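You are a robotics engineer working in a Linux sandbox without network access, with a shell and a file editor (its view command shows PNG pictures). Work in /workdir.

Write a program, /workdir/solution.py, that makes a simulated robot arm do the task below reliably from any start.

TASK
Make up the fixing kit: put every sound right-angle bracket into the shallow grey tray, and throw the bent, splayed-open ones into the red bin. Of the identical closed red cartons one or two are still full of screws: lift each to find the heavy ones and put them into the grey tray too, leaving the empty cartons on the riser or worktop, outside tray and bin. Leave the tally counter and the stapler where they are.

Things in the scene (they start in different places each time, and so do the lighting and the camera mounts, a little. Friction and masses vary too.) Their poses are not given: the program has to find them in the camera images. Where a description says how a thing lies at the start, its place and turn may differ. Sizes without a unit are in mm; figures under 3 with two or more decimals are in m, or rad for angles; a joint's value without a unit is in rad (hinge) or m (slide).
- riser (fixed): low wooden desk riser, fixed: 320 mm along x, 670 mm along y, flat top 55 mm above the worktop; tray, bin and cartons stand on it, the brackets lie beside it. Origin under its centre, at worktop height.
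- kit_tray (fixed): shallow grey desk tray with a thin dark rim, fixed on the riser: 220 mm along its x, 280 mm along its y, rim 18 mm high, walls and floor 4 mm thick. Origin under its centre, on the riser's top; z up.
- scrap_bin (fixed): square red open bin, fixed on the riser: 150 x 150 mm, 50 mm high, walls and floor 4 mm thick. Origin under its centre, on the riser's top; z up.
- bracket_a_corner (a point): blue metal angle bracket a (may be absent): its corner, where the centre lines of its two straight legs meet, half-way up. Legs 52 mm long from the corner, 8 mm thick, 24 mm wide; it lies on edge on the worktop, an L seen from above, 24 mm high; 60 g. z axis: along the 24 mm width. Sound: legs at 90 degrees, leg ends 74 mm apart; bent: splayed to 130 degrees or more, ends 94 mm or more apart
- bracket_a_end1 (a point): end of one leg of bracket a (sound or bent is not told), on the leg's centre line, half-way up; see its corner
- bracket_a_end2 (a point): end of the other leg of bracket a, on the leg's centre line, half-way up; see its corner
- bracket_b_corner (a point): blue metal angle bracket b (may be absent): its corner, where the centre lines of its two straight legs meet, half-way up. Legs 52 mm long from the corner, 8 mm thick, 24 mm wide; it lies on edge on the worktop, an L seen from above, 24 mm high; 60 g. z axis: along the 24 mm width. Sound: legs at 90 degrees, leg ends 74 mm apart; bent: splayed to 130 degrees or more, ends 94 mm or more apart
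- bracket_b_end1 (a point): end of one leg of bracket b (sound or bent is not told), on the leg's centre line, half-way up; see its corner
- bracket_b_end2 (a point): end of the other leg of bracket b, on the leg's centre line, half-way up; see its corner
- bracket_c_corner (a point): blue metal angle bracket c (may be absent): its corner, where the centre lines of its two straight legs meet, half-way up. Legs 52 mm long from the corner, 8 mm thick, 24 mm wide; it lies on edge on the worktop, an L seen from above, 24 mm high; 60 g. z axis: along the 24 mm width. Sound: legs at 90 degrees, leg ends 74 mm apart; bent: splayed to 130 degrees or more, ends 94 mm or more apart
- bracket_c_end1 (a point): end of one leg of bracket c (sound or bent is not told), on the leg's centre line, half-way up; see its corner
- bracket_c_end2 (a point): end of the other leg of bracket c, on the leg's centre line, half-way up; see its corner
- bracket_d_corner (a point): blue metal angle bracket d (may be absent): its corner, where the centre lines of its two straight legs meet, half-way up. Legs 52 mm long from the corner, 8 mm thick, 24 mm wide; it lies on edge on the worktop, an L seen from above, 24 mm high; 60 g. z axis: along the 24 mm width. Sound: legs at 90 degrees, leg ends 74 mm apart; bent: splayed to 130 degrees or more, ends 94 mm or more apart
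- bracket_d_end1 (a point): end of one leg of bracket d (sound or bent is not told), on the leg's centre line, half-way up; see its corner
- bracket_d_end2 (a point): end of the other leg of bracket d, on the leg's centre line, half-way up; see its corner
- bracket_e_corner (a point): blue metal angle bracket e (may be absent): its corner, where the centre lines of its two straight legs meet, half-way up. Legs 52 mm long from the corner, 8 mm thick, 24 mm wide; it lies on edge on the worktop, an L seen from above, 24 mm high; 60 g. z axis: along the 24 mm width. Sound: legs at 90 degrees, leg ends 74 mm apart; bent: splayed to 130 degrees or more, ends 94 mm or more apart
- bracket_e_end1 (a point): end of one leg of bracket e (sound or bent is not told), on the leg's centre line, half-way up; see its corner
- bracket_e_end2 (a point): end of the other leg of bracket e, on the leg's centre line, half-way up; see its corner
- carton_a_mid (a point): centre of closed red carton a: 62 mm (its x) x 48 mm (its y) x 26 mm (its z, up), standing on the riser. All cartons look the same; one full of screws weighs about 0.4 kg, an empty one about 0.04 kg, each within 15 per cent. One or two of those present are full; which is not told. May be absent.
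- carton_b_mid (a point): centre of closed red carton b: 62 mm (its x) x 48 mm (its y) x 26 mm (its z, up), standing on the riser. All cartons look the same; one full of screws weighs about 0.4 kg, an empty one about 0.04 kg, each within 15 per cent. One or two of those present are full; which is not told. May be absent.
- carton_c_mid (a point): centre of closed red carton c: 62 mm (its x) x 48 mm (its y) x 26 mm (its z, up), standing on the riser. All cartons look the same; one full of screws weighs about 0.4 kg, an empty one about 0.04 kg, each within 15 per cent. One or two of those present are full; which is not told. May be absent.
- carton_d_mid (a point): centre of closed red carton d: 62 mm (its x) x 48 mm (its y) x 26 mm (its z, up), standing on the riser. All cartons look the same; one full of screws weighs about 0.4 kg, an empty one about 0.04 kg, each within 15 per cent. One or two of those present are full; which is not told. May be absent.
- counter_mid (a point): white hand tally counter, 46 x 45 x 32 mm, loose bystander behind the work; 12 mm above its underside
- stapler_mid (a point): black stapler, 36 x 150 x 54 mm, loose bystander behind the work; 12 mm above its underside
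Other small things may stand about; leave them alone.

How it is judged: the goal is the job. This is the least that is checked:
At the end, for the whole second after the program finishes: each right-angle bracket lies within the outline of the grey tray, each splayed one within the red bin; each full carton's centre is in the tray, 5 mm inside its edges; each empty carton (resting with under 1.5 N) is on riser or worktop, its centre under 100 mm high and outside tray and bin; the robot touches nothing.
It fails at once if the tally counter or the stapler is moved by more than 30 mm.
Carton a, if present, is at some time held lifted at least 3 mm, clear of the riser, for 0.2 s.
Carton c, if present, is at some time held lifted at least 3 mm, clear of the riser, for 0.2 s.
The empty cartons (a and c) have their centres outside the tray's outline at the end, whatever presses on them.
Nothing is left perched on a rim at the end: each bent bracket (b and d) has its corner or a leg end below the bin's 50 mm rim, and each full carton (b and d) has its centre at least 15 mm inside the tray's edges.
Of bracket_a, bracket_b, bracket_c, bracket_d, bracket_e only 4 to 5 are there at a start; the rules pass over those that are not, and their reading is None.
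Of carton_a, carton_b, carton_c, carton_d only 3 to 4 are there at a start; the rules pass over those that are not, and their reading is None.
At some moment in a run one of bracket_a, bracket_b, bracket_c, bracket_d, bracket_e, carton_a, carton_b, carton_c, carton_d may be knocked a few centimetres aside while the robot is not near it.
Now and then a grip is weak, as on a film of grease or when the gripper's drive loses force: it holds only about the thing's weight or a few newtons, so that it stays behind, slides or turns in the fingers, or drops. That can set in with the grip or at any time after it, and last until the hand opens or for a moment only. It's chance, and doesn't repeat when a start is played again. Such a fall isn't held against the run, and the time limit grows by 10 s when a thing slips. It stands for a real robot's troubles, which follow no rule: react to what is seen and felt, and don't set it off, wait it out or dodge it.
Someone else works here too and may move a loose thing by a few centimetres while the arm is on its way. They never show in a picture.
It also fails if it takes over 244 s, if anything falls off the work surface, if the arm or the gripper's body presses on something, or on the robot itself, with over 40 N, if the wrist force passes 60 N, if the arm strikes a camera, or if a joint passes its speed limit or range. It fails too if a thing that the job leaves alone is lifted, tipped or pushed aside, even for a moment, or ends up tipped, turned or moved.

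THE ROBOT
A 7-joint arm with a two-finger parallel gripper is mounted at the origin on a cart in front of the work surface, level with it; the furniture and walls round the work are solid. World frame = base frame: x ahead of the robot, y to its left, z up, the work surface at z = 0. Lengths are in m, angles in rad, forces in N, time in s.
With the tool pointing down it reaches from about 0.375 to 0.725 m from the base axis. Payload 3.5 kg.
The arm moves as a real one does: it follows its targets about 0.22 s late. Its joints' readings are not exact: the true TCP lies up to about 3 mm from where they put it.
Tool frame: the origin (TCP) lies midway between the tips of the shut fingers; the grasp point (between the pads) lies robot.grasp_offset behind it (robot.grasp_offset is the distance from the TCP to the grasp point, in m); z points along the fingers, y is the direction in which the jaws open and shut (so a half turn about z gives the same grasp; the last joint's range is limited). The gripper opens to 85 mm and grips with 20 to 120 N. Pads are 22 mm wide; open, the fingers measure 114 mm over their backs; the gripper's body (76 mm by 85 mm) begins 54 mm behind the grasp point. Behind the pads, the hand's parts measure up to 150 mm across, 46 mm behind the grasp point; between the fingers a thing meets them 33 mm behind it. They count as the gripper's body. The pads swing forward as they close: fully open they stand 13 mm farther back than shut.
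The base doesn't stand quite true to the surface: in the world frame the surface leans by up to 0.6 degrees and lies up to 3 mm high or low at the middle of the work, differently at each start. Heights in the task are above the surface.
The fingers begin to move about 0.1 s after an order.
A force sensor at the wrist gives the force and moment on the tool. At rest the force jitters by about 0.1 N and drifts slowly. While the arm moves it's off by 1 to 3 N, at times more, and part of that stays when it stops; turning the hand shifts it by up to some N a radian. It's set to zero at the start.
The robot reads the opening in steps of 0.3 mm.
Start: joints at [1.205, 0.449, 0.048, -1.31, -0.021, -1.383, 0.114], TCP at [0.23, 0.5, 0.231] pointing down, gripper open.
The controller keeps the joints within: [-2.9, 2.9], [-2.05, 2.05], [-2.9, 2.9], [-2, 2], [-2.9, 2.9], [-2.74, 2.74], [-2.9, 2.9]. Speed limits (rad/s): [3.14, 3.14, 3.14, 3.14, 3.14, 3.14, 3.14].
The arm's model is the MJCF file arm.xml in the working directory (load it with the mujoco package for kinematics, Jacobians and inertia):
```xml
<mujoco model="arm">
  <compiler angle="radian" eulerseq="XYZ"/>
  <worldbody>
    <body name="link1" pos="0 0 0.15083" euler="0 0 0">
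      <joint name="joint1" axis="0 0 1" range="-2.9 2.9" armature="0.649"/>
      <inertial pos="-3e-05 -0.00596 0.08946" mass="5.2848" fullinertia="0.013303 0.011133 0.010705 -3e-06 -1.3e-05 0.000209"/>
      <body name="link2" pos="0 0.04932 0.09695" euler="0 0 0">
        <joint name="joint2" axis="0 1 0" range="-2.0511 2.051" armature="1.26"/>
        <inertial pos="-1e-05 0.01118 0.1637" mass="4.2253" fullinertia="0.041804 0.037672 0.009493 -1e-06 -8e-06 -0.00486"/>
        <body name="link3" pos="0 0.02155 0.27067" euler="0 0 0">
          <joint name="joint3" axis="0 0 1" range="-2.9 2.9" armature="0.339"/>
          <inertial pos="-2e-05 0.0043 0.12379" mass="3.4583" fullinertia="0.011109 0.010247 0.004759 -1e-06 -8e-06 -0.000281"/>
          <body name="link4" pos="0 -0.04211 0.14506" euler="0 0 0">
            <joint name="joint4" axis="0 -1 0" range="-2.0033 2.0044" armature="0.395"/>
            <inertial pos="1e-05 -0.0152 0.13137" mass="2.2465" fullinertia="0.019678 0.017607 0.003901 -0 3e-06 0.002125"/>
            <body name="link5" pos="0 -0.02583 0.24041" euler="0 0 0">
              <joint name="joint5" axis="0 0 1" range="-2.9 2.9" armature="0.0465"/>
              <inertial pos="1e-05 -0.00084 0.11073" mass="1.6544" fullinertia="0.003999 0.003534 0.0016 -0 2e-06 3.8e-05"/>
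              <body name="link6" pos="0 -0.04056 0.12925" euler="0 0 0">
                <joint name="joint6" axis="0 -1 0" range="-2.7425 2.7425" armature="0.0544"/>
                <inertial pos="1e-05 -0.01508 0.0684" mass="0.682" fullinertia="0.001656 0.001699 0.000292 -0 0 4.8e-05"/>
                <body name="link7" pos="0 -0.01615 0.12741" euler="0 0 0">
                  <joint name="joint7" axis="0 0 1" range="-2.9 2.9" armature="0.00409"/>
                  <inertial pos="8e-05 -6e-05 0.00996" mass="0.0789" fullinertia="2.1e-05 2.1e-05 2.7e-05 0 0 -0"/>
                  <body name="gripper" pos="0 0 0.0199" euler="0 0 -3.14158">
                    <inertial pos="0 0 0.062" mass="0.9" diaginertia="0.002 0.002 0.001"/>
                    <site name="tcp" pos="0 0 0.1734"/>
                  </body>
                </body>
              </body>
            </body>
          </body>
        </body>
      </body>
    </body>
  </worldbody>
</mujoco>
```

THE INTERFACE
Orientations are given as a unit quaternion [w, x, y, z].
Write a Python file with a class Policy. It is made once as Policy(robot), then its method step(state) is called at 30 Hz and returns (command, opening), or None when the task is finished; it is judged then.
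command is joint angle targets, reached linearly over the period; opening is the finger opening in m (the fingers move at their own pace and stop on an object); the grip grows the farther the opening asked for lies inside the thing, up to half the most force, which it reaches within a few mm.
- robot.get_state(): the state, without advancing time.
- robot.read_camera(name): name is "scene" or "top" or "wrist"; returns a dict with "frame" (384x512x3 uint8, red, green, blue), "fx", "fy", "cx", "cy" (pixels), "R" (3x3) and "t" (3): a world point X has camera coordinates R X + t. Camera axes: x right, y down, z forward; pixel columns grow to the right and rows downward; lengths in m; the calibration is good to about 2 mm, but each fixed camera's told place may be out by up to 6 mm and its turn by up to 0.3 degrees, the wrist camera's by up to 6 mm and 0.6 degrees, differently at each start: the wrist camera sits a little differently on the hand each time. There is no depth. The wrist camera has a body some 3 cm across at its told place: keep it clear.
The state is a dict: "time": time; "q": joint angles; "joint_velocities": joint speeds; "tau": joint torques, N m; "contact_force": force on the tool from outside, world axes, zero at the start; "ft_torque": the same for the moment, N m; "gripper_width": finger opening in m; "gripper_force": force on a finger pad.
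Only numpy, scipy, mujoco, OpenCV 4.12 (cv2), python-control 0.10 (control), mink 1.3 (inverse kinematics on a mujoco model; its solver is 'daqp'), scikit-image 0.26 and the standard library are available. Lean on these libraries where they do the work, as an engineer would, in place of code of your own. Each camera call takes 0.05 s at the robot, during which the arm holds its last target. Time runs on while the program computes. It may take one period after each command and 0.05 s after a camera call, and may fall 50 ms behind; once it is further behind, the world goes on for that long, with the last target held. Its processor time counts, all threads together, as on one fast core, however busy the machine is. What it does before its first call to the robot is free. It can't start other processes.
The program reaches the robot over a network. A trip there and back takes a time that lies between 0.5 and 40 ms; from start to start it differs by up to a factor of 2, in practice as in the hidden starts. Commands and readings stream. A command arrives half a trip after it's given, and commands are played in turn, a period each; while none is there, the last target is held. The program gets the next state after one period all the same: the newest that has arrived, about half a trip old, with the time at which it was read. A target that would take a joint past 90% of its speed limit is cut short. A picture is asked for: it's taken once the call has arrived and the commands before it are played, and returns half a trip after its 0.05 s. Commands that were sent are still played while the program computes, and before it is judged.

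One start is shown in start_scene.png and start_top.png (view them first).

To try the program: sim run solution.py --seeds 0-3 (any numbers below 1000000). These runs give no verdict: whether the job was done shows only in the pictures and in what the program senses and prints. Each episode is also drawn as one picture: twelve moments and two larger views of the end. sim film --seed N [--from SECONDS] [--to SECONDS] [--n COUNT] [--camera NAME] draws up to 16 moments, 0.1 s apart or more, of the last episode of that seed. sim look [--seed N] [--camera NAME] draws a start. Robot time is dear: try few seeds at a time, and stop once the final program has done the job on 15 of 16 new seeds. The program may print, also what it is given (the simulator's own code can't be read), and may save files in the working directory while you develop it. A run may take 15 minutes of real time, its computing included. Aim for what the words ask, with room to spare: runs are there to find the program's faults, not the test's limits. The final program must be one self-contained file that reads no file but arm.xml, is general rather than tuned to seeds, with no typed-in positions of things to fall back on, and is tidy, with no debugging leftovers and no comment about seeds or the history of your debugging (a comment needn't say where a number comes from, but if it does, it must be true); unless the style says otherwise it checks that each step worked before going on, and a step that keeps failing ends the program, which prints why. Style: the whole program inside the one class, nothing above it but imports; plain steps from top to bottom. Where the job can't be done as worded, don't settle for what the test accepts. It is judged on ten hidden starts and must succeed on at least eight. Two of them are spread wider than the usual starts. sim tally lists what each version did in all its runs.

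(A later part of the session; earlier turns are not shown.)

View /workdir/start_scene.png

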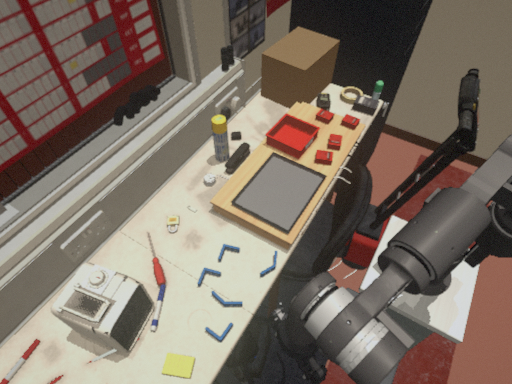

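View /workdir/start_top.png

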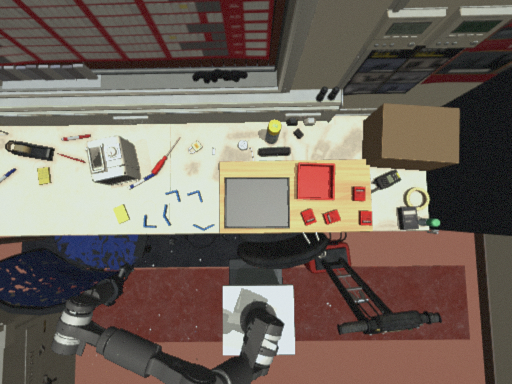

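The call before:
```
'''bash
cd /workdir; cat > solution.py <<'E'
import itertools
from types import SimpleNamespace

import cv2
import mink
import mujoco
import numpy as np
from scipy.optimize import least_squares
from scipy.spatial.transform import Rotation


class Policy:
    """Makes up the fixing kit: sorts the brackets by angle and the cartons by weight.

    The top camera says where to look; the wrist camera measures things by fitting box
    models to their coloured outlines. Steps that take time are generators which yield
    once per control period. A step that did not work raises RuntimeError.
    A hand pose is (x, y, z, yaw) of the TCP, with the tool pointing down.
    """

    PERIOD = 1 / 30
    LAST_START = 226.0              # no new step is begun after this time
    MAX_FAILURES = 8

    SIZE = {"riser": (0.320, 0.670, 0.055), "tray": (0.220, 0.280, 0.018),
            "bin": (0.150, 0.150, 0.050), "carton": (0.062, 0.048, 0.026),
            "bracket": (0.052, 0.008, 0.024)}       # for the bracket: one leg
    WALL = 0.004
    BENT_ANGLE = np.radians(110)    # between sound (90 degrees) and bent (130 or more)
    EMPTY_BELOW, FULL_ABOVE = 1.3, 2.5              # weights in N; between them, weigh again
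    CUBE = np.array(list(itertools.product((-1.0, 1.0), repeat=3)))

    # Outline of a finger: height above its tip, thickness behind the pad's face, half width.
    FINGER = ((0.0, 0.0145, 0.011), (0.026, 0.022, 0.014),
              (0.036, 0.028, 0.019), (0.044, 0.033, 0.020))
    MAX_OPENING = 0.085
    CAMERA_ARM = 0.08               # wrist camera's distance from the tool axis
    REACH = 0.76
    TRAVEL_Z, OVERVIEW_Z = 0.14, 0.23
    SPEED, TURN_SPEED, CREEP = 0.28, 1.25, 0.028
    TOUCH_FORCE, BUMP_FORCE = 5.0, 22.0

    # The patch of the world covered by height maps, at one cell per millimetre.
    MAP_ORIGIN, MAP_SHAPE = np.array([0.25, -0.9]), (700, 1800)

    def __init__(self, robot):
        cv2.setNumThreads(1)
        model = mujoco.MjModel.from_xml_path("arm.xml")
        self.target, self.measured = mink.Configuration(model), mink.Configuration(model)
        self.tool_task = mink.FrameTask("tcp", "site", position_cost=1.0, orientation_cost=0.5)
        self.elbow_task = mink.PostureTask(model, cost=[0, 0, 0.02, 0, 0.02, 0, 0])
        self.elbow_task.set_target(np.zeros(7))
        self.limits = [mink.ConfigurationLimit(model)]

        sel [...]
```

View /workdir/dev/m.png

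```text
[ 0.542  -0.162   0.0285] 0.0
[ 0.56  -0.001  0.065] 0.10471975511965978
[ 0.594 -0.263  0.081] -0.03490658503988659
0.465674248
[-0.004   0.0021 -0.0097 -0.0046 -0.0019  0.    ] [ 0.6    -0.2722  0.0812] -0.004969575699944701 0.06827911900000005
[ 0.564  -0.0077  0.065 ] 0.10471975511965978
look 1.942238961
  bracket [0.4721 0.4861 0.0133] -82.1 141.6 0.973 [ 0.4839  0.4916  0.0109 -0.2025] 0.037 0.0097876 0.069
  bracket [ 0.6436  0.2604 -0.0046] -86.0 92.2 0.953 [ 0.6668  0.2587 -0.0028  2.4534] 0.035 0.011199999 0.062
  bracket [ 0.5286  0.3841 -0.0039] 57.4 130.1 0.994 [ 0.5395  0.3726 -0.0094 -0.1349] 0.033 0.009993799 0.059
  bracket [ 0.524   0.2682 -0.0093] 85.1 93.4 0.935 [ 0.5477  0.2697 -0.0153  0.6838] 0.038 0.010596899 0.06
  bracket [0.4576 0.2034 0.013 ] 168.2 155.8 0.873 [0.4615 0.2094 0.0079 1.5595] 0.041 0.010984499 0.064
look 1.266667987
  bracket [ 0.4671  0.4899 -0.0009] -80.1 139.3 0.994 [ 0.4824  0.4958 -0.0065 -0.1818] 0.034 0.010984499 0.062
  bracket [ 0.529   0.3844 -0.0013] 57.4 130.4 0.994 [ 0.514   0.3896 -0.0055  2.1378] 0.035 0.0113937985 0.062
look 0.5174258059999994
  bracket [0.4754 0.2189 0.0091] 44.9 84.7 0.981 [0.4637 0.237  0.0088 1.5287] 0.036 0.0113937985 0.063
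  carton [ 0.4549 -0.2274  0.0615] 67.7 0.0 0.897 [ 0.4533 -0.2311  0.0697  1.2383] 0.068 0.007 0.06
look 0.28942996500000007
  carton [ 0.5664 -0.4364  0.0691] 114.2 0.0 0.041 [ 0.5664 -0.4364  0.0779 -1.139 ] 0.052 0.010984499 0.048
  carton [ 0.4547 -0.3985  0.0518] 59.1 0.0 0.888 [ 0.4547 -0.3985  0.0569  1.1462] 0.08 0.01 0.057
  carton [ 0.4544 -0.219   0.0604] 74.1 0.0 1.0 [ 0.4544 -0.219   0.0554 -0.2767] 0.078 0.0075906995 0.039
look 0.1629361849999995
  carton [ 0.4553 -0.2246  0.0595] 74.8 0.0 1.0 [ 0.4553 -0.2246  0.0545 -0.2656] 0.078 0.0073937997 0.039
  carton [ 0.4672 -0.3927  0.069 ] 73.8 0.0 1.0 [ 0.4672 -0.3927  0.064   1.2874] 0.072 0.010984499 0.04
look 0.12913507000000024
  carton [ 0.4584 -0.2146  0.0533] 74.9 0.0 1.0 [ 0.4563 -0.2223  0.0483  1.3071] 0.058 0.004 0.04
look 0.1455325959999998
  carton [ 0.4607 -0.3895  0.0569] 73.8 0.0 1.0 [ 0.4607 -0.3895  0.0519  1.2885] 0.072 0.0113937985 0.039
look 0.13543781699999968
  carton [ 0.4607 -0.3895  0.0566] 73.8 0.0 1.0 [ 0.4607 -0.3895  0.0516  1.2882] 0.072 0.0113937985 0.039
look 2.1400000003168884e-06
```

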